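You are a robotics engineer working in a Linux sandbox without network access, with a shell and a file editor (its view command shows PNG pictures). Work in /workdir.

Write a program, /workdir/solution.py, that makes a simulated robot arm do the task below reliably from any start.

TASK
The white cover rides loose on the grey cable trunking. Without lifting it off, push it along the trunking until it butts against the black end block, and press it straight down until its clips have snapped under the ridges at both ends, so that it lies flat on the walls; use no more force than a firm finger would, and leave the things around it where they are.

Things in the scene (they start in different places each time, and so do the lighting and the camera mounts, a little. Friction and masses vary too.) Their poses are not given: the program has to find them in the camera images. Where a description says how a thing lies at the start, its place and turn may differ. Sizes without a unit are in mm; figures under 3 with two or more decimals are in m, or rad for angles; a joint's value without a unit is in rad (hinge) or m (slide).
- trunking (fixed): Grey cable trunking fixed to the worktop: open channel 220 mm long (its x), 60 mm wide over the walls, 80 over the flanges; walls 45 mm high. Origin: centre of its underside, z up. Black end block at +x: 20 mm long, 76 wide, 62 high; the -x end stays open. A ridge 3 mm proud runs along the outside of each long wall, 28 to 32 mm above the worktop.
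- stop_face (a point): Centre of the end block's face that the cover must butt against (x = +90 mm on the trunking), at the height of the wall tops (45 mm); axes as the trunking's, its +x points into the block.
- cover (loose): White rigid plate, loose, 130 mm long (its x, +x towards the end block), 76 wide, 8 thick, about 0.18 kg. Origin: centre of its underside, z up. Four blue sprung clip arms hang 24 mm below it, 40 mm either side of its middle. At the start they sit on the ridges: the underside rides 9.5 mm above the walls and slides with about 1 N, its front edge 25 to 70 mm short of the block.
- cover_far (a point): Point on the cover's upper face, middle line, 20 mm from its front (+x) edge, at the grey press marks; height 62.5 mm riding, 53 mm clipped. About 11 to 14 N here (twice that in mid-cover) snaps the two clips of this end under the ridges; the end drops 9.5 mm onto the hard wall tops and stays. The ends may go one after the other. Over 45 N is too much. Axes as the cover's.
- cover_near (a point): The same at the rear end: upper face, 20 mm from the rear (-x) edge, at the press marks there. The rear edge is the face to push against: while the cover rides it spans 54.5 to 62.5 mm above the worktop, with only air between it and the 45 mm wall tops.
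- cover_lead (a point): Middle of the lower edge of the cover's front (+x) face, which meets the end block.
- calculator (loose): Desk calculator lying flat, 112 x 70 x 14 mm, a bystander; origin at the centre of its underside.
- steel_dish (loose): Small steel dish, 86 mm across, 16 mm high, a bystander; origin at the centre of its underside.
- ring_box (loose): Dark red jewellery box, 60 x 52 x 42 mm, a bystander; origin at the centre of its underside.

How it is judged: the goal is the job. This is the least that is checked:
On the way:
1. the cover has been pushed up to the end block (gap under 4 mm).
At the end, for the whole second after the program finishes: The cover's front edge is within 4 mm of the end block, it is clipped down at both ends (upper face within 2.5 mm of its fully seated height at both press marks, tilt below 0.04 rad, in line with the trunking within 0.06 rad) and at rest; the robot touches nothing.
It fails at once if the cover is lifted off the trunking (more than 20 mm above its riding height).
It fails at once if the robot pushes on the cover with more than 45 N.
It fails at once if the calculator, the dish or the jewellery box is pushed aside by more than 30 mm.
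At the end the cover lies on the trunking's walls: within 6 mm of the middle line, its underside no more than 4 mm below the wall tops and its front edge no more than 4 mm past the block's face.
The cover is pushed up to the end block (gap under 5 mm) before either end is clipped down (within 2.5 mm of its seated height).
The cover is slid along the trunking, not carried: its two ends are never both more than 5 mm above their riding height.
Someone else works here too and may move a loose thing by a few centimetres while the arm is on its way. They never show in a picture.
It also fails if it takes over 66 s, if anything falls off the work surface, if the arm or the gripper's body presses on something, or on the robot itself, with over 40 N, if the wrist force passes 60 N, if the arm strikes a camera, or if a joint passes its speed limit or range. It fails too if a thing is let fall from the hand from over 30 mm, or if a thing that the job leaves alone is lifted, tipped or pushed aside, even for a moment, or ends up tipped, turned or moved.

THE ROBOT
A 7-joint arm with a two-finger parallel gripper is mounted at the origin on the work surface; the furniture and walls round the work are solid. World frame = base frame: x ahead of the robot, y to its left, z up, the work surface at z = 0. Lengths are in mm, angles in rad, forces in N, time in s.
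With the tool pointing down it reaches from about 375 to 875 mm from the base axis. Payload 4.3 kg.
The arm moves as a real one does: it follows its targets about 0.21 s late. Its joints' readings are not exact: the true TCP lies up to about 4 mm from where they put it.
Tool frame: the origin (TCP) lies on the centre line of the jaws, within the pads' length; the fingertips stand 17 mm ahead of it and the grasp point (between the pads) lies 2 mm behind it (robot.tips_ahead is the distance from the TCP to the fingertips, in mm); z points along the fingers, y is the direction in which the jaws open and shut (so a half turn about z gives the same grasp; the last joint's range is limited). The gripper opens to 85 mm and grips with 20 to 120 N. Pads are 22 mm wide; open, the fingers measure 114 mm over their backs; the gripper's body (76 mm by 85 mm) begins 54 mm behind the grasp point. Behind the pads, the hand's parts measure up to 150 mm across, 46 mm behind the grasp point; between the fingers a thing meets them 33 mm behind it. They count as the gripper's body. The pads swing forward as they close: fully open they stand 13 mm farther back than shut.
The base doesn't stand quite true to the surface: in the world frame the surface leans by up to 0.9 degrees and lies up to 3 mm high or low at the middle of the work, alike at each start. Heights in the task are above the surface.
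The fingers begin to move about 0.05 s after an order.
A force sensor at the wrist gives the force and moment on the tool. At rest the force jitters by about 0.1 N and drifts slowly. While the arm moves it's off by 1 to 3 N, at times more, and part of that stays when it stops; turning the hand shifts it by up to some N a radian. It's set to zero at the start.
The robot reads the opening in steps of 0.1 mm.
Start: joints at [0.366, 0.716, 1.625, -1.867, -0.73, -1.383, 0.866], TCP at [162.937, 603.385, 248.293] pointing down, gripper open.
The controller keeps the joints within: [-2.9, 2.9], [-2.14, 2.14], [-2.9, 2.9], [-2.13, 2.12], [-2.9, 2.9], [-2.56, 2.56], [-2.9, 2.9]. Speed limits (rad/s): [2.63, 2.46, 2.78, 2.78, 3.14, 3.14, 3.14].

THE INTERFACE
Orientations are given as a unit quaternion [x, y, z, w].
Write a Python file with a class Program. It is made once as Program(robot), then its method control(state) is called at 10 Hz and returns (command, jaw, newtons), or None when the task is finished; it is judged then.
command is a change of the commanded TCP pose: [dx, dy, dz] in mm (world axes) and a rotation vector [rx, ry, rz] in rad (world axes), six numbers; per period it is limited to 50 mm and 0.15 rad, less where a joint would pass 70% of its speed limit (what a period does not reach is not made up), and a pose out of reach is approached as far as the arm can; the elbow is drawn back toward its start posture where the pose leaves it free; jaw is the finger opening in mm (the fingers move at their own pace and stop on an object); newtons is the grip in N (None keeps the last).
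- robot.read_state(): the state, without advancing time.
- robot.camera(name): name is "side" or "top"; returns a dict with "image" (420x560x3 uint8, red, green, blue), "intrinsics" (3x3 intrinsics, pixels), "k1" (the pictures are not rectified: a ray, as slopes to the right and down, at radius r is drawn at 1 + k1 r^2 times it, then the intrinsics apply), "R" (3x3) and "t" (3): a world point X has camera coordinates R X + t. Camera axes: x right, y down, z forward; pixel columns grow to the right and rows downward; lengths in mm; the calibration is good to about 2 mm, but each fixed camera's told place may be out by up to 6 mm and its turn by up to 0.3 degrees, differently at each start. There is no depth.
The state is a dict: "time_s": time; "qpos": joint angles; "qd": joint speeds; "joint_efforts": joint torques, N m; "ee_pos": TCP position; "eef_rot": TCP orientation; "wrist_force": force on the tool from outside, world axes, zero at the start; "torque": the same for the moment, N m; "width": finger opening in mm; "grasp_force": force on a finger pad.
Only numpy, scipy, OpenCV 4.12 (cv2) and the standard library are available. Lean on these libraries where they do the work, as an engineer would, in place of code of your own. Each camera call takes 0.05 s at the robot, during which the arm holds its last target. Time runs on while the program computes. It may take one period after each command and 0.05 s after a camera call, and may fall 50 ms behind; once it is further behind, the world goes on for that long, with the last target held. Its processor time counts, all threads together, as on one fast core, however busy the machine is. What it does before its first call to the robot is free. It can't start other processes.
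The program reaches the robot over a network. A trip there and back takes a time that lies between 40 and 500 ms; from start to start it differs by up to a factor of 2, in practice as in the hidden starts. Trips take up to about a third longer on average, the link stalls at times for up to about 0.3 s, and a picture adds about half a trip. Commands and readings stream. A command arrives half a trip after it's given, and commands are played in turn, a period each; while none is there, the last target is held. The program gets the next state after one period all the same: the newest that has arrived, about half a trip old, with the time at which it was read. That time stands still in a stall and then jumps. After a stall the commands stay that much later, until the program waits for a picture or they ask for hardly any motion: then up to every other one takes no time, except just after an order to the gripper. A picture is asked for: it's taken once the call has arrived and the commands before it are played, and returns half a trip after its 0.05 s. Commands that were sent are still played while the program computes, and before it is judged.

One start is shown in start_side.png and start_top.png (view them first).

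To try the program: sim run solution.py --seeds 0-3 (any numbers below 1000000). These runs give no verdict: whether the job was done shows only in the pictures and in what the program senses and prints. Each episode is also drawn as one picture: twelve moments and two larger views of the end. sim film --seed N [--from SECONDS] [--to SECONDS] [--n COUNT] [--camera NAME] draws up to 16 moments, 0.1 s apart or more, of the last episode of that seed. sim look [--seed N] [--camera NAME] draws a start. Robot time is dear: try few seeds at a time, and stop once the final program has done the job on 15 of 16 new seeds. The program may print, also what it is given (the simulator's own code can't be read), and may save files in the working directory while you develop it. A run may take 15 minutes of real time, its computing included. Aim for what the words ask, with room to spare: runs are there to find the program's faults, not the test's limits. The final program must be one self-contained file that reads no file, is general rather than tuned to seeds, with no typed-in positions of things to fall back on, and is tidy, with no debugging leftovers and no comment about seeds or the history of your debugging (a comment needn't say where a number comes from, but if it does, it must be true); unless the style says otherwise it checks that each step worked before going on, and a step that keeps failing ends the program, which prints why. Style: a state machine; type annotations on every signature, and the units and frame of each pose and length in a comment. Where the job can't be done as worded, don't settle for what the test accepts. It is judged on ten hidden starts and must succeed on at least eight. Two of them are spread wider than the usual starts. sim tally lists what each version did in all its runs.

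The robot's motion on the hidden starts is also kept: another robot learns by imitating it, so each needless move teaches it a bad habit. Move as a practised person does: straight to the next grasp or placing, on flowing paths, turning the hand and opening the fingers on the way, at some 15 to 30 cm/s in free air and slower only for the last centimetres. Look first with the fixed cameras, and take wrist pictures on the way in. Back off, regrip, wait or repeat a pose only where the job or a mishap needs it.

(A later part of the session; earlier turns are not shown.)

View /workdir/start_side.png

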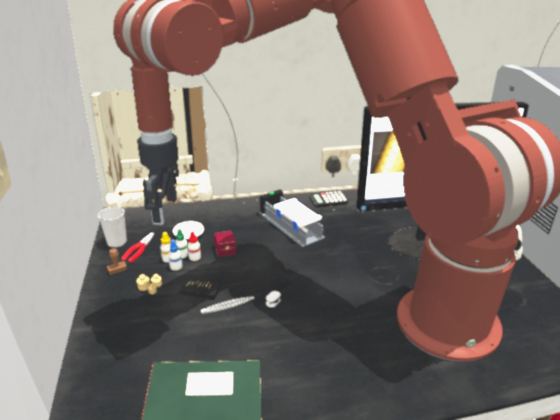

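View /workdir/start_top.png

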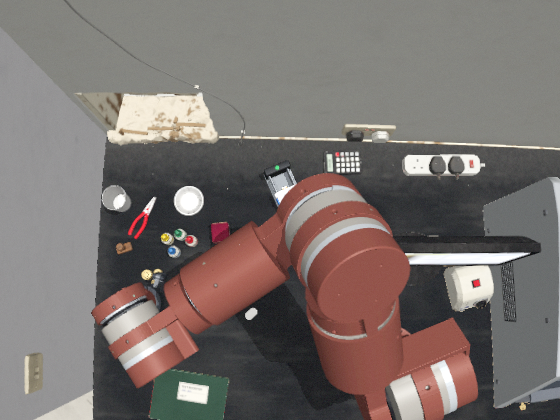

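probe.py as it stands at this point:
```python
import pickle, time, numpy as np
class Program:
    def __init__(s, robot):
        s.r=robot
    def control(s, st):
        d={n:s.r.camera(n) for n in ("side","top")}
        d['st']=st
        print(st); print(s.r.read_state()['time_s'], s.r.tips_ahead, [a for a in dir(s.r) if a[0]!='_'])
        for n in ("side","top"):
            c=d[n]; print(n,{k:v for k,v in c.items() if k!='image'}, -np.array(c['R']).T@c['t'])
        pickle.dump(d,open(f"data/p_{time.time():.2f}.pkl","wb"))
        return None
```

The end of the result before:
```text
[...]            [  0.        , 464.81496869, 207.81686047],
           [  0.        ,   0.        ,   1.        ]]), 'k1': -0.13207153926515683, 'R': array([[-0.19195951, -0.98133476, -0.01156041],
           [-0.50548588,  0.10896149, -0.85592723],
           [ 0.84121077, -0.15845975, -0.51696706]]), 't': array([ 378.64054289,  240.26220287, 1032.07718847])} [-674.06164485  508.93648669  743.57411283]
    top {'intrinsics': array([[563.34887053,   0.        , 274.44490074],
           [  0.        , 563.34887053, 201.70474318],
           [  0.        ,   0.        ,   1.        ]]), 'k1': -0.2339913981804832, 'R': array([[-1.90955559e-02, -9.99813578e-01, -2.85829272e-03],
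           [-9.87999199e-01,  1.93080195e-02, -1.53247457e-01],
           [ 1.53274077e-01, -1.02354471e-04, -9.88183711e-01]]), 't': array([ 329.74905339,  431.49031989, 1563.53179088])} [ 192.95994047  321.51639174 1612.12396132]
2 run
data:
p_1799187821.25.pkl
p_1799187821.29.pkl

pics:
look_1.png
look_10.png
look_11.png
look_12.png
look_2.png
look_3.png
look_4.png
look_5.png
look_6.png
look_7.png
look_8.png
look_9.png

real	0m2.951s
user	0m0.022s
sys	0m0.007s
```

```bash
cd /workdir; python3 -c "
import cv2,numpy as np
I=[cv2.imread(f'pics/look_{i}.png') for i in range(1,13)]
S=[cv2.resize(i[180:275,210:330],None,fx=5,fy=5,interpolation=cv2.INTER_CUBIC) for i in I[:6]]
T=[cv2.resize(I[i][145:240,205:325],None,fx=5,fy=5,interpolation=cv2.INTER_CUBIC) for i in (7,6,8,9,10,11)]
cv2.imwrite('a.png',np.vstack([np.hstack(S[:3]),np.hstack(S[3:6])]))
cv2.imwrite('b.png',np.vstack([np.hstack(T[:3]),np.hstack(T[3:6])]))
"
```

View /workdir/a.png

View /workdir/b.png

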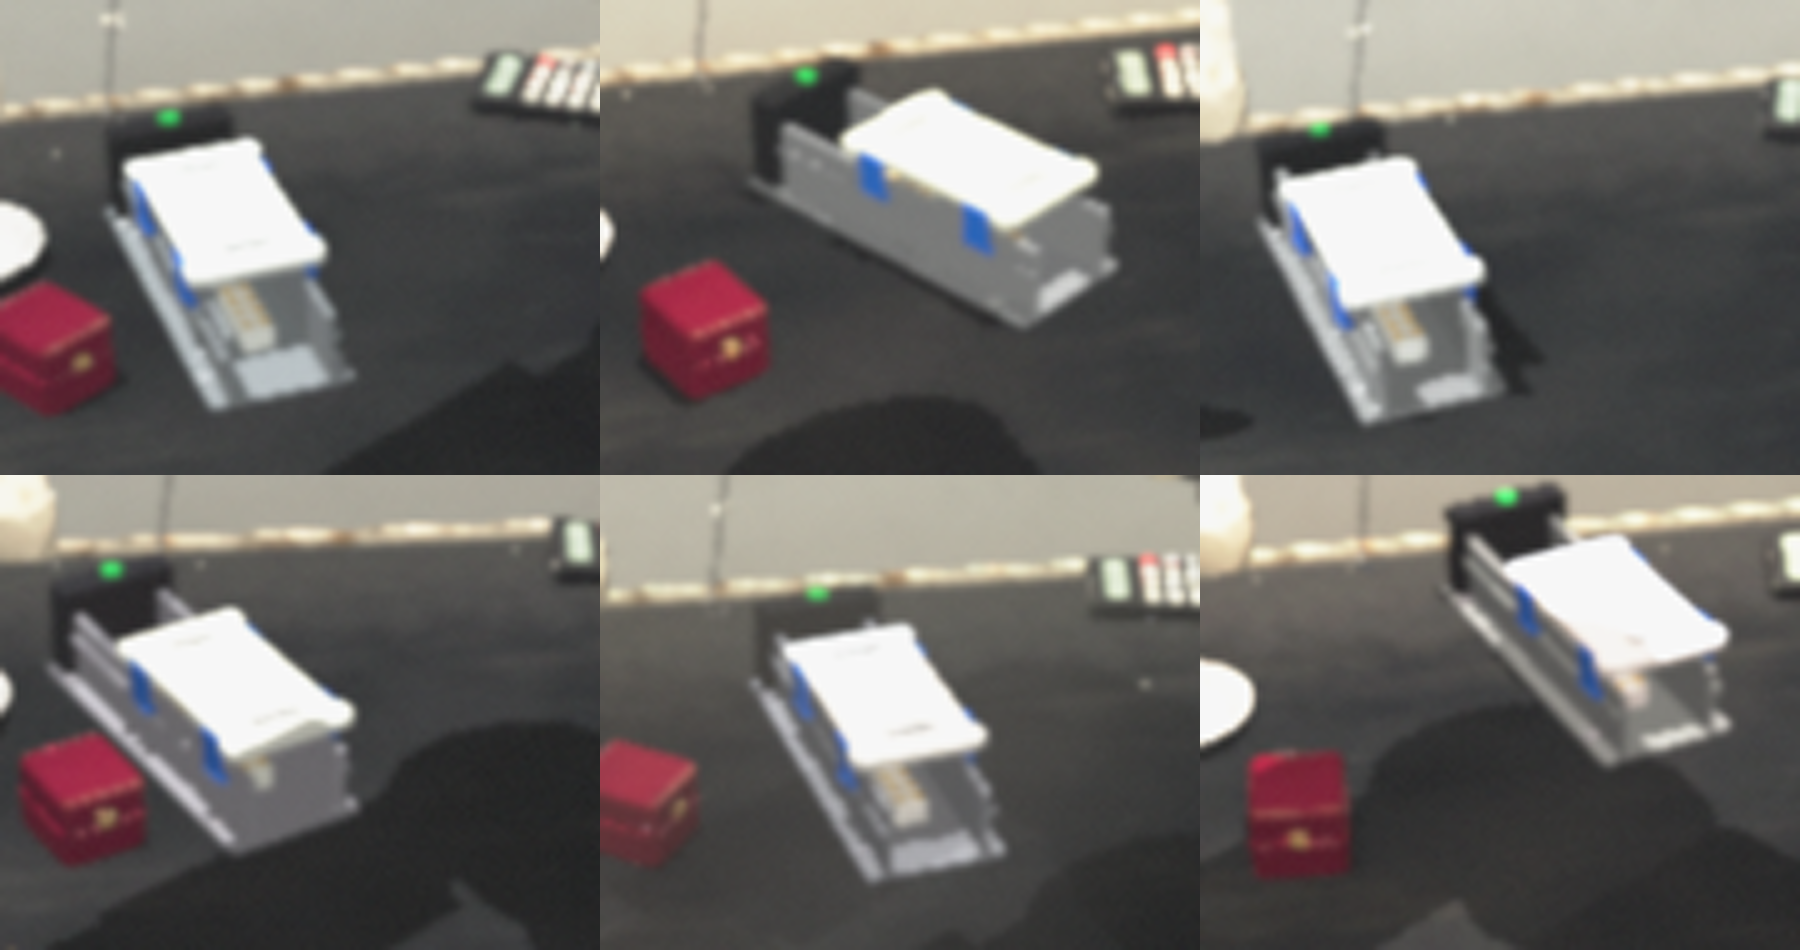

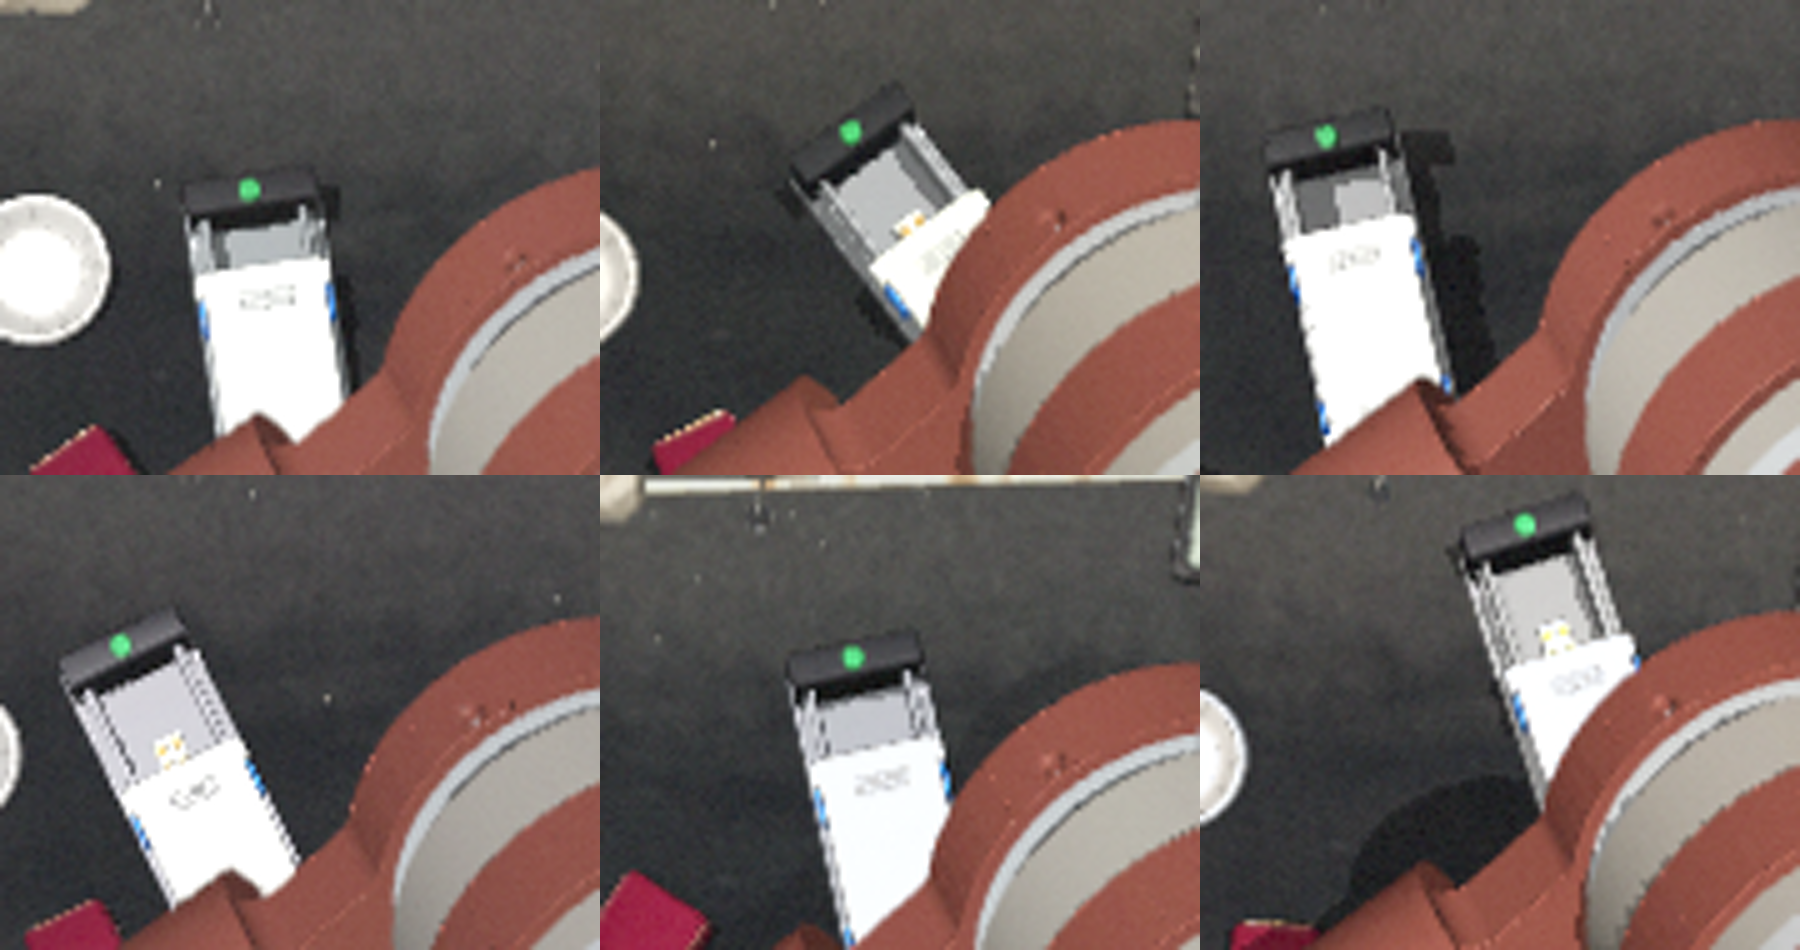

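```bash
cd /workdir; mkdir -p looks; for s in $(seq 6 45); do for c in side top; do p=$(sim look --seed $s --camera $c | awk '{print $2}'); mv $p looks/${c}_$s.png; done; done; python3 -c "
import cv2,numpy as np
for c,sl,o in (('side',np.s_[170:290,200:350],'a'),('top',np.s_[125:245,195:345],'b')):
  I=[cv2.resize(cv2.imread(f'looks/{c}_{i}.png')[sl],None,fx=1.6,fy=1.6,interpolation=cv2.INTER_CUBIC) for i in range(6,46)]
  cv2.imwrite(o+'.png',np.vstack([np.hstack(I[k:k+8]) for k in range(0,40,8)]))
"
```

View /workdir/a.png

View /workdir/b.png

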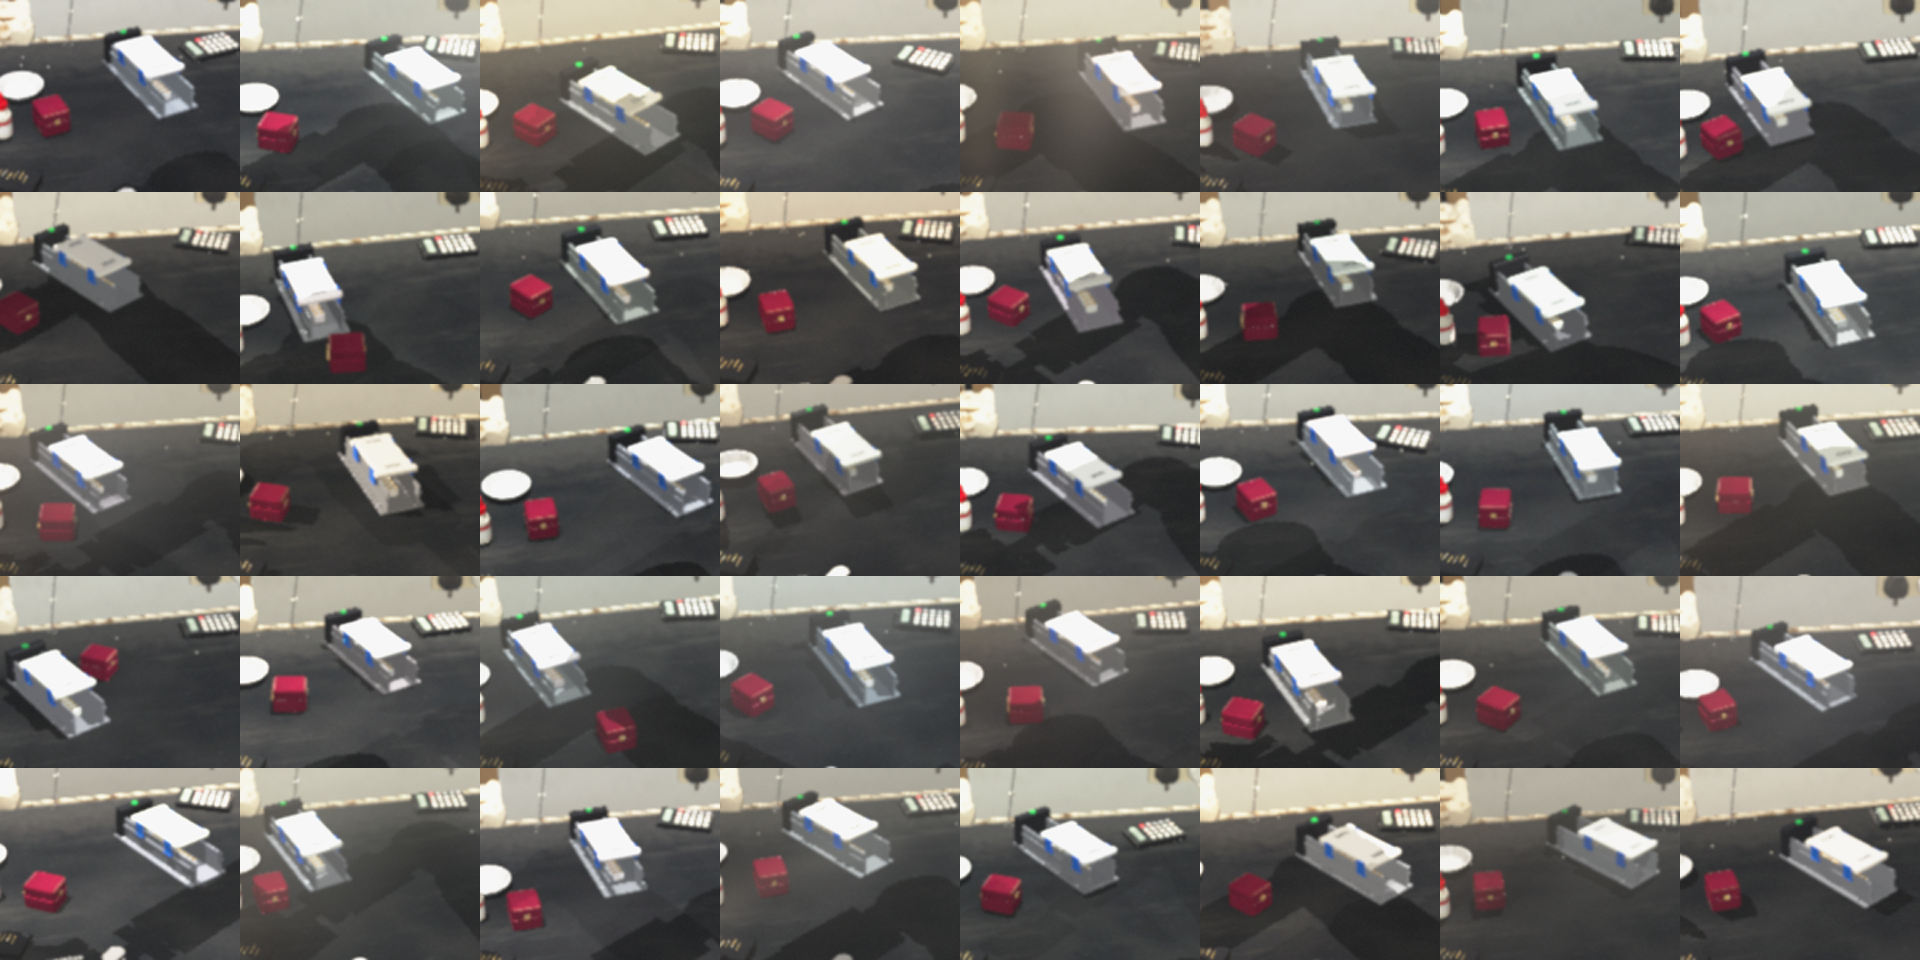

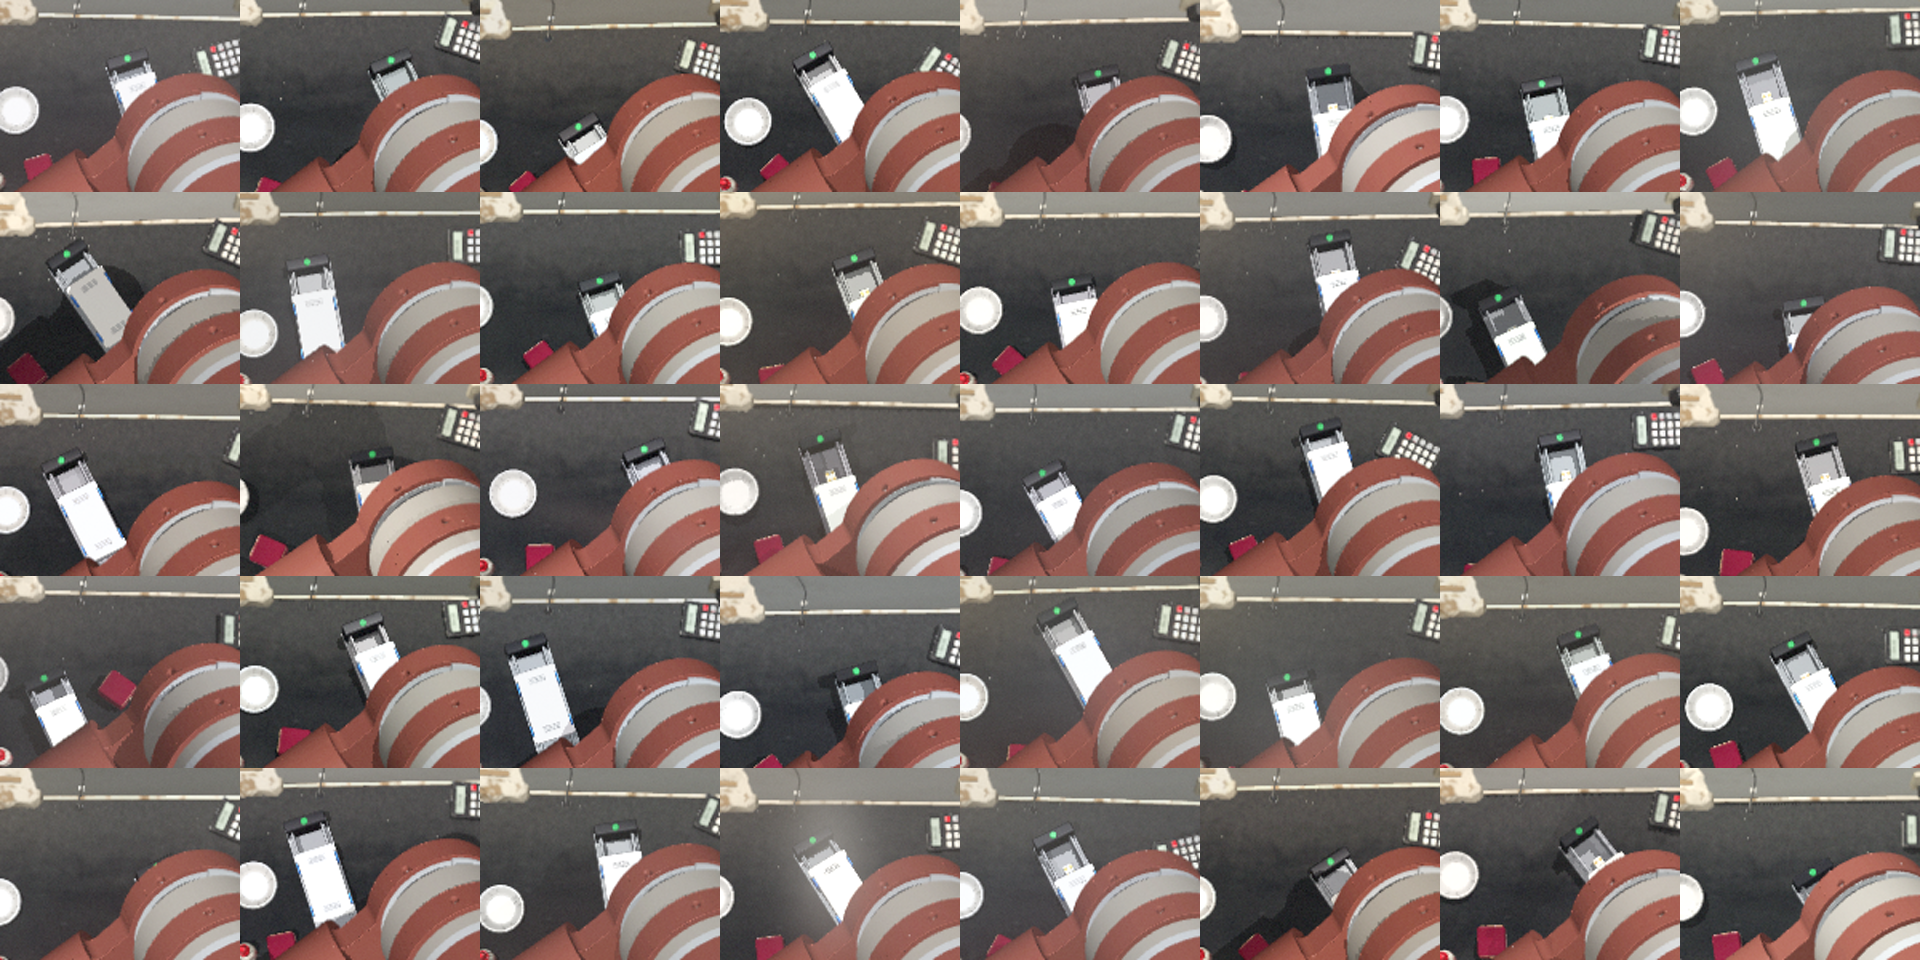

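```bash
cd /workdir; mv data/p_1799187821.25.pkl data/s_a.pkl; mv data/p_1799187821.29.pkl data/s_b.pkl; for s in 8 10 14 15 18 23 38 39; do sim run probe.py --seeds $s | grep -E "^seed|tips_ahead"; mv data/p_*.pkl data/s_$s.pkl; done
cat > dots.py <<'E'
import cv2,numpy as np
from scipy import ndimage as ni
for c in ('side','top'):
  for s in range(6,46):
    im=cv2.imread(f'looks/{c}_{s}.png')[...,::-1].astype(np.float32)
    g=im[...,1]-np.maximum(im[...,0],im[...,2])
    g=cv2.GaussianBlur(g,(0,0),0.8)
    th=cv2.morphologyEx(g,cv2.MORPH_TOPHAT,np.ones((9,9),np.uint8))
    pk=np.argwhere((th==cv2.dilate(th,np.ones((7,7),np.uint8)))&(g>8)&(th>15))
    print(c,s,sorted([(int(g[v,u]),int(th[v,u]),int(u),int(v)) for v,u in pk])[::-1][:4],len(pk))
E
python3 dots.py
```

```text
seed 8: ran (1.73 s)
    0.3833 17.0 ['PlanningError', 'camera', 'read_state', 'tips_ahead']
seed 10: ran (1.6 s)
    0.2667 17.0 ['PlanningError', 'camera', 'read_state', 'tips_ahead']
seed 14: ran (1.77 s)
    0.4083 17.0 ['PlanningError', 'camera', 'read_state', 'tips_ahead']
seed 15: ran (1.72 s)
    0.3667 17.0 ['PlanningError', 'camera', 'read_state', 'tips_ahead']
seed 18: ran (1.75 s)
    0.3917 17.0 ['PlanningError', 'camera', 'read_state', 'tips_ahead']
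seed 23: ran (1.72 s)
    0.3667 17.0 ['PlanningError', 'camera', 'read_state', 'tips_ahead']
seed 38: ran (1.61 s)
    0.275 17.0 ['PlanningError', 'camera', 'read_state', 'tips_ahead']
seed 39: ran (1.76 s)
    0.4 17.0 ['PlanningError', 'camera', 'read_state', 'tips_ahead']
side 6 [(70, 73, 277, 189), (46, 45, 186, 232), (44, 46, 187, 226), (25, 32, 190, 244)] 5
side 7 [(78, 78, 290, 194), (55, 55, 177, 228), (54, 52, 176, 234), (29, 32, 179, 247)] 5
side 8 [(98, 102, 261, 210), (57, 58, 184, 238), (23, 35, 185, 251), (8, 66, 480, 339)] 4
side 9 [(76, 79, 247, 192), (48, 48, 182, 235), (42, 44, 182, 229), (25, 31, 184, 248)] 6
side 10 [(48, 49, 183, 233), (35, 43, 286, 195), (27, 35, 184, 247), (12, 68, 474, 346)] 4
side 11 [(45, 46, 275, 195), (39, 41, 185, 236), (35, 38, 187, 230), (27, 35, 188, 249)] 6
side 12 [(92, 94, 260, 204), (50, 49, 181, 236), (49, 46, 181, 242), (27, 32, 183, 255)] 5
side 13 [(78, 81, 240, 203), (49, 44, 184, 244), (46, 43, 182, 238), (30, 32, 184, 257)] 5
side 14 [(74, 75, 232, 193), (32, 33, 177, 236), (26, 33, 179, 251), (13, 67, 471, 353)] 5
side 15 [(77, 79, 233, 204), (49, 46, 182, 246), (48, 46, 180, 240), (28, 31, 182, 259)] 5
side 16 [(90, 92, 263, 193), (53, 53, 177, 229), (26, 31, 179, 242), (11, 55, 469, 342)] 4
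side 17 [(82, 84, 277, 188), (50, 49, 183, 229), (49, 48, 183, 223), (25, 38, 185, 242)] 5
side 18 [(96, 99, 262, 198), (50, 48, 185, 235), (29, 36, 187, 247), (14, 65, 472, 339)] 4
side 19 [(54, 55, 273, 188), (47, 47, 184, 237), (30, 35, 185, 250), (13, 61, 474, 343)] 4
side 20 [(70, 72, 243, 210), (27, 27, 187, 242), (23, 29, 189, 253), (14, 61, 477, 348)] 5
side 21 [(84, 87, 278, 206), (52, 49, 186, 241), (47, 46, 184, 235), (27, 34, 187, 254)] 5
side 22 [(78, 82, 230, 197), (44, 47, 180, 236), (23, 33, 182, 249), (10, 54, 471, 346)] 4
side 23 [(51, 58, 274, 195), (46, 49, 174, 234), (24, 35, 179, 247), (9, 59, 464, 347)] 4
side 24 [(87, 89, 292, 198), (45, 44, 187, 245), (44, 43, 185, 239), (26, 31, 187, 258)] 5
side 25 [(57, 58, 255, 185), (33, 34, 181, 226), (32, 33, 180, 231), (23, 31, 183, 244)] 6
side 26 [(80, 82, 255, 203), (47, 45, 187, 235), (45, 45, 186, 231), (31, 33, 188, 249)] 7
side 27 [(61, 64, 272, 186), (51, 48, 184, 231), (46, 45, 182, 225), (29, 33, 185, 244)] 6
side 28 [(66, 65, 277, 187), (43, 43, 189, 232), (28, 31, 188, 244), (15, 59, 471, 345)] 5
side 29 [(61, 63, 274, 185), (51, 51, 181, 233), (46, 47, 181, 228), (32, 36, 183, 246)] 5
side 30 [(63, 65, 215, 213), (47, 43, 178, 240), (28, 31, 178, 253), (16, 63, 467, 340)] 4
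side 31 [(75, 78, 264, 192), (52, 50, 176, 231), (50, 48, 178, 237), (27, 33, 178, 250)] 5
side 32 [(77, 75, 224, 195), (49, 48, 181, 238), (26, 27, 183, 251), (15, 59, 480, 339)] 4
side 33 [(79, 78, 268, 193), (32, 29, 174, 231), (26, 28, 176, 245), (16, 62, 466, 346)] 5
side 34 [(70, 74, 251, 188), (44, 47, 181, 234), (42, 45, 182, 240), (19, 29, 184, 253)] 4
side 35 [(82, 85, 251, 206), (58, 54, 181, 238), (31, 41, 183, 251), (13, 73, 472, 351)] 4
side 36 [(64, 66, 275, 190), (51, 47, 183, 237), (47, 45, 183, 230), (26, 32, 184, 250)] 5
side 37 [(62, 64, 256, 201), (43, 41, 176, 243), (40, 40, 177, 237), (26, 34, 179, 256)] 5
side 38 [(93, 95, 284, 191), (56, 56, 177, 229), (25, 32, 180, 242), (19, 21, 239, 419)] 9
side 39 [(53, 56, 226, 192), (45, 47, 179, 236), (41, 43, 179, 230), (26, 33, 181, 248)] 5
side 40 [(66, 68, 268, 196), (41, 39, 181, 241), (38, 38, 181, 236), (26, 33, 184, 254)] 5
side 41 [(58, 59, 250, 188), (42, 42, 179, 231), (37, 37, 180, 226), (22, 29, 182, 244)] 5
side 42 [(84, 85, 245, 197), (48, 47, 175, 240), (43, 42, 176, 234), (30, 34, 178, 252)] 5
side 43 [(100, 103, 271, 202), (55, 54, 178, 237), (34, 43, 180, 250), (11, 71, 471, 341)] 4
side 44 [(39, 41, 278, 196), (36, 38, 185, 233), (33, 35, 188, 238), (19, 26, 189, 251)] 6
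side 45 [(73, 77, 274, 203), (42, 44, 175, 241), (29, 37, 178, 254), (9, 58, 472, 347)] 4
top 6 [(71, 75, 274, 161), (41, 43, 177, 229)] 2
top 7 [(78, 81, 289, 162), (41, 42, 170, 233)] 2
top 8 [(84, 87, 256, 204), (47, 50, 178, 239)] 2
top 9 [(75, 79, 252, 159), (44, 46, 185, 232)] 2
top 10 [(72, 75, 281, 170), (38, 42, 174, 236)] 2
top 11 [(80, 84, 275, 169), (40, 41, 179, 241)] 2
top 12 [(71, 75, 258, 177), (42, 42, 176, 232), (12, 15, 149, 415)] 3
top 13 [(67, 68, 242, 163), (38, 40, 181, 231)] 2
top 14 [(86, 90, 236, 163), (26, 28, 180, 243), (19, 15, 213, 419)] 3
top 15 [(72, 75, 236, 168), (39, 42, 180, 235)] 2
top 16 [(80, 84, 269, 180), (42, 43, 182, 232)] 2
top 17 [(82, 85, 278, 166), (41, 46, 179, 233), (10, 26, 160, 418)] 3
top 18 [(85, 87, 264, 181), (41, 43, 184, 235)] 2
top 19 [(71, 74, 276, 153), (38, 41, 179, 238)] 2
top 20 [(76, 79, 231, 191), (25, 26, 175, 236)] 2
top 21 [(68, 72, 272, 194), (36, 41, 174, 238)] 2
top 22 [(83, 87, 233, 172), (43, 46, 181, 239)] 2
top 23 [(76, 79, 277, 168), (40, 42, 172, 229), (15, 15, 145, 413)] 3
top 24 [(75, 79, 297, 165), (42, 44, 182, 231)] 2
top 25 [(76, 80, 257, 159), (37, 41, 175, 230)] 2
top 26 [(72, 75, 246, 180), (37, 39, 177, 237)] 2
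top 27 [(78, 81, 270, 151), (42, 43, 174, 228), (11, 16, 148, 409)] 3
top 28 [(64, 69, 269, 158), (41, 41, 172, 237)] 2
top 29 [(81, 84, 280, 161), (42, 44, 180, 241)] 2
top 30 [(66, 68, 222, 188), (37, 39, 182, 229), (13, 15, 156, 414)] 3
top 31 [(67, 69, 271, 154), (42, 42, 176, 232)] 2
top 32 [(78, 83, 223, 167), (38, 39, 176, 237)] 2
top 33 [(81, 85, 280, 184), (31, 30, 184, 244)] 2
top 34 [(74, 75, 255, 146), (42, 46, 179, 233)] 2
top 35 [(65, 66, 249, 188), (39, 44, 177, 236)] 2
top 36 [(80, 83, 281, 161), (42, 44, 184, 240)] 2
top 37 [(81, 84, 264, 167), (45, 46, 181, 237)] 2
top 38 [(40, 42, 180, 240)] 1
top 39 [(77, 83, 235, 158), (41, 43, 184, 232)] 2
top 40 [(71, 74, 279, 161), (34, 35, 183, 235)] 2
top 41 [(53, 57, 252, 170), (41, 43, 178, 242)] 2
top 42 [(62, 64, 253, 166), (38, 41, 175, 237)] 2
top 43 [(83, 86, 276, 183), (43, 47, 181, 235), (8, 23, 235, 419)] 3
top 44 [(78, 80, 282, 164), (41, 44, 183, 236)] 2
top 45 [(82, 87, 278, 190), (45, 45, 177, 241)] 2
```

```bash
cd /workdir; cat > vis.py <<'E'
"""Slide the trunking cover up to its end block and clip it down at both ends.

Units: mm, rad, N, s. Frames:
  world     the robot's base frame, z up.
  trunking  origin on the worktop under the middle of the end block's stop face,
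            x along the channel into the block, z up.
"""
from __future__ import annotations

from dataclasses import dataclass
from enum import Enum, auto
from typing import Any, Callable, Optional

import cv2
import numpy as np
from scipy.interpolate import BSpline
from scipy.ndimage import map_coordinates
from scipy.spatial.transform import Rotation

Array = np.ndarray

# The parts: mm, trunking frame.
COVER_LENGTH = 130.0
COVER_WIDTH = 76.0
COVER_THICKNESS = 8.0
RIDING_TOP = 62.5            # height of the cover's upper face while it rides
SNAP_DROP = 9.5              # how far an end drops when it clips
MARK_INSET = 20.0            # press marks, from the cover's ends
CLIP_X = 40.0                # clips, either side of the cover's middle
CLIP_Z = 46.0                # height of the middle of a riding clip
CHANNEL_LENGTH = 200.0       # stop face to the open end
LAMP = np.array([10.0, 0.0, 63.0])   # green spot on top of the end block


# ---------------------------------------------------------------- perception

@dataclass
class Trunking:
    """Where the trunking and its cover are."""
    origin: Array    # mm, world frame
    yaw: float       # rad, about world z
    gap: float       # mm from the cover's front edge to the stop face

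    @property
    def rotation(self) -> Rotation:
        """Turns trunking axes into world axes."""
        return Rotation.from_euler("z", self.yaw)

    def to_world(self, point: Array) -> Array:
        """Trunking frame to world frame, mm."""
        return self.origin + self.rotation.apply(point)

    def to_local(self, point: Array) -> Array:
        """World frame to trunking frame, mm."""
        return self.rotation.inv().apply(point - self.origin)


class View:
    """One picture with its calibration."""

    def __init__(self, shot: dict[str, Any]) -> None:
        self.K = np.asarray(shot["intrinsics"], float)
        self.k1 = float(shot["k1"])
        self.R = np.asarray(shot["R"], float)
        self.t = np.asarray(shot["t"], float)
        self.centre = -self.R.T @ self.t   # mm, world frame
        red, green, blue = cv2.split(np.asarray(shot["image"], np.float32))
        self.white = np.minimum(np.minimum(red, green), blue)
        self.green = cv2.GaussianBlur(green - np.maximum(red, blue), (0, 0), 0.8)
        self.blue = np.clip(blue - (red + green) / 2 - 15, 0, None)

    def project(self, points: Array) -> Array:
        """World points (..., 3) in mm to pixels (..., 2)."""
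        cam = points @ self.R.T + self.t
        slope = cam[..., :2] / cam[..., 2:]
        slope = slope * (1 + self.k1 * (slope ** 2).sum(-1, keepdims=True))
        return slope @ self.K[:2, :2].T + self.K[:2, 2]

    def ray(self, pixel: Array) -> Array:
        """Unit direction through a pixel, world frame."""
        slope = cv2.undistortPoints(pixel.reshape(1, 1, 2), self.K, np.array([self.k1, 0, 0, 0]))
        direction = self.R.T @ np.append(slope.ravel(), 1.0)
        return direction / np.linalg.norm(direction)

    def green_spots(self) -> list[Array]:
        """Small green spots, strongest first, as world points (mm) at the lamp's height."""
        peak = cv2.morphologyEx(self.green, cv2.MORPH_TOPHAT, np.ones((9, 9), np.uint8))
        found = (peak == cv2.dilate(peak, np.ones((7, 7), np.uint8))) & (peak > 12) & (self.green > 6)
        spots = []
        for row, col in sorted(np.argwhere(found[3:-3, 3:-3]) + 3, key=lambda p: -self.green[p[0], p[1]])[:6]:
            patch = peak[row - 3:row + 4, col - 3:col + 4] - 0.3 * peak[row, col]
            m = cv2.moments(np.clip(patch, 0, None))
            ray = self.ray(np.array([col - 3 + m["m10"] / m["m00"], row - 3 + m["m01"] / m["m00"]]))
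            if ray[2] < -0.1:
                spots.append(self.centre + ray * (LAMP[2] - self.centre[2]) / ray[2])
        return spots


def sample(image: Array, pixels: Array) -> Array:
    """Bilinear image values at pixels (..., 2)."""
    return map_coordinates(image, [pixels[..., 1], pixels[..., 0]], order=1, mode="nearest")


def cover_evidence(view: View, lamp: Array, yaws: Array, gaps: Array) -> tuple[Array, Array]:
    """Outline contrast and clip blueness (grey levels) of N guesses at the riding cover.

    lamp: mm, world frame; yaws: rad about world z; gaps: mm.
    """
    along = np.stack([np.cos(yaws), np.sin(yaws), 0 * yaws], -1)
    across = np.cross([0.0, 0.0, 1.0], along)
    middle = lamp - along * (LAMP[0] + gaps + COVER_LENGTH / 2)[:, None]
    to_camera = view.centre - middle
    contrast = []
    for outward, reach, tangent, half in ((along, COVER_LENGTH, across, COVER_WIDTH),
                                          (across, COVER_WIDTH, -along, COVER_LENGTH)):
        for sign in (1, -1):
            edge = middle + sign * outward * reach / 2
            # A face turned to the camera puts its lower edge on the outline.
            facing = (sign * outward * (view.centre - edge)).sum(-1) > 0
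            edge[:, 2] = RIDING_TOP - COVER_THICKNESS * facing
            steps = sign * half * np.linspace(-0.42, 0.42, 10)
            pixels = view.project(edge[:, None] + tangent[:, None] * steps[:, None])
            run = pixels[:, -1:] - pixels[:, :1]
            normal = run[..., ::-1] * [-1, 1] / np.linalg.norm(run, axis=-1, keepdims=True)
            step = sample(view.white, pixels - normal) - sample(view.white, pixels + normal)
            contrast.append(np.clip(step.mean(-1), 0, None))
    near_side = np.sign((across * to_camera).sum(-1))[:, None] * across * COVER_WIDTH / 2
    clips = np.stack([middle + near_side + x * along for x in (-CLIP_X, CLIP_X)], 1)
    clips[..., 2] = CLIP_Z
    blue = sample(cv2.dilate(view.blue, np.ones((3, 3), np.uint8)), view.project(clips)).min(-1)
    return np.sqrt(contrast).mean(0) ** 2, blue


def fit_cover(view: View, lamp: Array) -> tuple[float, float, float]:
    """Best (outline contrast, world yaw in rad, gap in mm) for a lamp at a world point (mm)."""
    yaws, gaps = np.arange(-np.pi, np.pi, 0.04), np.arange(-4.0, 120.0, 4.0)
    for yaw_span, gap_span in ((0.06, 6.0), (0.012, 1.2), (0.0, 0.0)):
        grid_yaws, grid_gaps = (g.ravel() for g in np.meshgrid(yaws, gaps))
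        contrast, blue = cover_evidence(view, lamp, grid_yaws, grid_gaps)
        score = contrast * np.clip(blue / 8, 0.25, 1.0)
        best = int(score.argmax())
        yaws = grid_yaws[best] + np.linspace(-yaw_span, yaw_span, 13)
        gaps = grid_gaps[best] + np.linspace(-gap_span, gap_span, 13)
    return float(score[best]), float(grid_yaws[best]), float(grid_gaps[best])
E
cat > tv.py <<'E'
import pickle,glob,time,cv2,numpy as np
from vis import *
np.set_printoptions(precision=1,suppress=True)
def draw(shot,v,lamp,yaw,gap,z=4):
    T=Trunking(np.zeros(3),yaw,gap); T.origin=lamp-T.rotation.apply(LAMP)
    P=np.array([[x,y,h] for x in(-gap,-gap-130) for y in(-38,38) for h in(54.5,62.5)])
    px=v.project(T.to_world(P)); c=np.round(px.mean(0)).astype(int)-[36,28]
    im=cv2.resize(np.ascontiguousarray(shot['image'][c[1]:c[1]+56,c[0]:c[0]+72,::-1]),None,fx=z,fy=z,interpolation=cv2.INTER_CUBIC)
    cv2.polylines(im,[cv2.convexHull((((px-c+.5)*z-.5)*16).astype(np.int32))],True,(0,0,255),1,cv2.LINE_AA,4)
    return im
for f in sorted(glob.glob('data/s_*.pkl')):
    d=pickle.load(open(f,'rb')); print(f)
    for n in('side','top'):
        t=time.time();v=View(d[n]); r=sorted([(*fit_cover(v,l),l) for l in v.green_spots()],key=lambda a:-a[0])
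        print('  ',n,'%.0f yaw %.1f gap %.1f'%(r[0][0],np.degrees(r[0][1]),r[0][2]),r[0][3],[round(a[0]) for a in r[1:]],'%.2f'%(time.time()-t))
I=[]
for s in range(6,46):
    o=[]
    for n in('side','top'):
        sh=dict(d[n],image=cv2.imread(f'looks/{n}_{s}.png')[...,::-1]); v=View(sh)
        r=sorted([(*fit_cover(v,l),l) for l in v.green_spots()],key=lambda a:-a[0])
        o.append('%3.0f yaw %.1f gap %.1f  2nd %.0f'%(r[0][0],np.degrees(r[0][1]),r[0][2],r[1][0] if len(r)>1 else 0))
        if n=='side': I.append(draw(sh,v,r[0][3],r[0][1],r[0][2],3))
    print(s,o)
cv2.imwrite('a.png',np.vstack([np.hstack(I[k:k+8]) for k in range(0,40,8)]))
E
python3 tv.py
```

View /workdir/a.png

```text
data/s_10.pkl
   side 77 yaw 13.9 gap 41.8 [536.1 290.1  63. ] [5, 5, 1] 0.13
   top 9 yaw -148.6 gap 93.2 [-94.7 651.4  63. ] [7, 6] 0.09
data/s_14.pkl
   side 43 yaw 33.0 gap 38.4 [583.2 431.9  63. ] [12, 7, 4, 1] 0.15
   top 63 yaw 31.9 gap 41.8 [581.9 436.6  63. ] [8] 0.06
data/s_15.pkl
   side 95 yaw 10.2 gap 39.4 [542.3 437.2  63. ] [11, 10, 10, 8, 1] 0.17
   top 47 yaw 11.1 gap 44.4 [549.7 440.2  63. ] [6, 6, 6] 0.12
data/s_18.pkl
   side 83 yaw 11.8 gap 24.6 [517.3 366.8  63. ] [16, 9, 2] 0.12
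   top 14 yaw -143.2 gap 89.8 [-69.1 649.6  63. ] [11, 10] 0.09
data/s_23.pkl
   side 79 yaw 12.5 gap 33.8 [535.9 301.8  63. ] [9, 5, 1] 0.12
   top 8 yaw 34.1 gap 95.8 [545.7 295.1  63. ] [7, 4] 0.09
data/s_38.pkl
   side 114 yaw 27.3 gap 25.4 [519.3 274.5  63. ] [9, 7, 6, 3, 3] 0.17
   top 8 yaw 162.7 gap -1.4 [364.4 596.   63. ] [5, 5, 3] 0.12
data/s_39.pkl
   side 83 yaw 18.1 gap 38.4 [574.6 446.5  63. ] [13, 9, 8, 4, 2] 0.18
   top 104 yaw 17.8 gap 44.0 [574.9 444.7  63. ] [9] 0.06
data/s_8.pkl
   side 77 yaw 31.1 gap 28.8 [459.5 360.   63. ] [5, 4, 2] 0.11
   top 8 yaw -83.4 gap 88.0 [455.2 366.9  63. ] [8] 0.06
data/s_a.pkl
   side 94 yaw 36.3 gap 52.6 [523.9 362.3  63. ] [10, 8, 8, 2] 0.15
   top 8 yaw 147.3 gap -2.0 [355.2 597.3  63. ] [8, 4] 0.09
data/s_b.pkl
   side 101 yaw 9.2 gap 28.0 [502.1 398.4  63. ] [20, 13, 8, 2] 0.14
   top 14 yaw 7.6 gap 12.2 [522.1 394.   63. ] [9, 9] 0.09
6 [' 94 yaw 16.2 gap 25.4  2nd 27', '  8 yaw 15.7 gap 24.2  2nd 8']
7 [' 81 yaw 20.2 gap 46.2  2nd 12', '  8 yaw 14.9 gap 11.4  2nd 8']
8 [' 76 yaw 30.3 gap 31.6  2nd 5', '  9 yaw -81.5 gap 86.8  2nd 8']
9 [' 72 yaw 26.3 gap 38.0  2nd 15', ' 32 yaw 28.6 gap 38.6  2nd 9']
10 [' 68 yaw 11.0 gap 45.4  2nd 5', ' 10 yaw -146.5 gap 90.8  2nd 7']
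11 [' 70 yaw 7.1 gap 57.4  2nd 13', ' 10 yaw 148.8 gap -1.0  2nd 9']
12 [' 81 yaw 12.4 gap 50.2  2nd 14', ' 12 yaw 11.4 gap 11.6  2nd 9']
13 [' 84 yaw 15.3 gap 60.2  2nd 15', ' 15 yaw 17.0 gap 13.0  2nd 7']
14 [' 34 yaw 29.6 gap 45.8  2nd 12', ' 63 yaw 33.4 gap 41.2  2nd 9']
15 [' 90 yaw 8.8 gap 39.0  2nd 11', ' 49 yaw 11.8 gap 43.2  2nd 6']
16 [' 80 yaw 15.8 gap 49.0  2nd 11', '  8 yaw 16.0 gap 9.2  2nd 8']
17 [' 94 yaw 16.2 gap 64.4  2nd 8', '  8 yaw 146.9 gap -2.6  2nd 6']
18 [' 74 yaw 9.8 gap 27.6  2nd 15', ' 15 yaw -143.0 gap 86.2  2nd 10']
19 [' 76 yaw 9.4 gap 51.0  2nd 12', '  9 yaw 9.4 gap 13.4  2nd 8']
20 [' 94 yaw 21.1 gap 51.2  2nd 15', ' 13 yaw 23.7 gap 11.0  2nd 8']
21 ['100 yaw 11.4 gap 37.2  2nd 15', '  8 yaw -85.0 gap 117.0  2nd 8']
22 [' 87 yaw 25.0 gap 47.8  2nd 13', '104 yaw 25.7 gap 47.2  2nd 9']
23 [' 76 yaw 10.1 gap 37.0  2nd 9', '  8 yaw 6.8 gap 10.8  2nd 7']
24 ['109 yaw 21.9 gap 41.0  2nd 10', '  9 yaw 141.3 gap 41.4  2nd 7']
25 [' 88 yaw 17.7 gap 72.2  2nd 9', ' 11 yaw 16.6 gap 13.8  2nd 7']
26 [' 80 yaw 23.3 gap 32.2  2nd 8', ' 11 yaw 27.1 gap 11.0  2nd 9']
27 [' 82 yaw 14.3 gap 29.2  2nd 19', ' 11 yaw 14.5 gap 13.2  2nd 9']
28 [' 90 yaw 7.7 gap 68.0  2nd 13', '  9 yaw 170.4 gap 42.8  2nd 9']
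29 [' 64 yaw 13.8 gap 69.0  2nd 6', ' 11 yaw 13.1 gap 12.2  2nd 8']
30 ['104 yaw 25.1 gap 30.6  2nd 16', ' 10 yaw 26.3 gap 11.8  2nd 7']
31 [' 93 yaw 21.0 gap 33.4  2nd 15', '  9 yaw 146.1 gap 78.0  2nd 8']
32 [' 94 yaw 17.3 gap 40.2  2nd 12', ' 92 yaw 18.6 gap 37.8  2nd 8']
33 [' 71 yaw 13.0 gap 50.8  2nd 14', ' 10 yaw 149.3 gap 11.6  2nd 8']
34 [' 87 yaw 26.2 gap 48.6  2nd 12', ' 39 yaw 27.2 gap 48.6  2nd 7']
35 [' 94 yaw 14.8 gap 26.6  2nd 17', ' 10 yaw 13.3 gap 9.8  2nd 7']
36 [' 88 yaw 17.7 gap 37.0  2nd 13', '  8 yaw 145.6 gap 56.6  2nd 8']
37 [' 82 yaw 25.9 gap 51.0  2nd 13', ' 14 yaw 25.0 gap 10.0  2nd 9']
38 ['108 yaw 26.0 gap 28.4  2nd 9', '  8 yaw 162.7 gap -1.6  2nd 6']
39 [' 81 yaw 16.8 gap 44.6  2nd 14', ' 99 yaw 18.4 gap 43.0  2nd 9']
40 [' 89 yaw 9.6 gap 30.2  2nd 16', ' 10 yaw 7.7 gap 39.0  2nd 8']
41 [' 86 yaw 30.7 gap 34.8  2nd 13', ' 29 yaw 30.5 gap 32.0  2nd 8']
42 [' 86 yaw 26.7 gap 61.8  2nd 11', '  7 yaw 24.2 gap 12.8  2nd 7']
43 [' 77 yaw 31.7 gap 43.4  2nd 7', '  8 yaw 167.3 gap 35.4  2nd 7']
44 [' 63 yaw 32.8 gap 57.4  2nd 9', '  9 yaw 157.7 gap 40.2  2nd 6']
45 [' 88 yaw 30.6 gap 46.6  2nd 24', '  8 yaw 157.8 gap 13.2  2nd 7']
```

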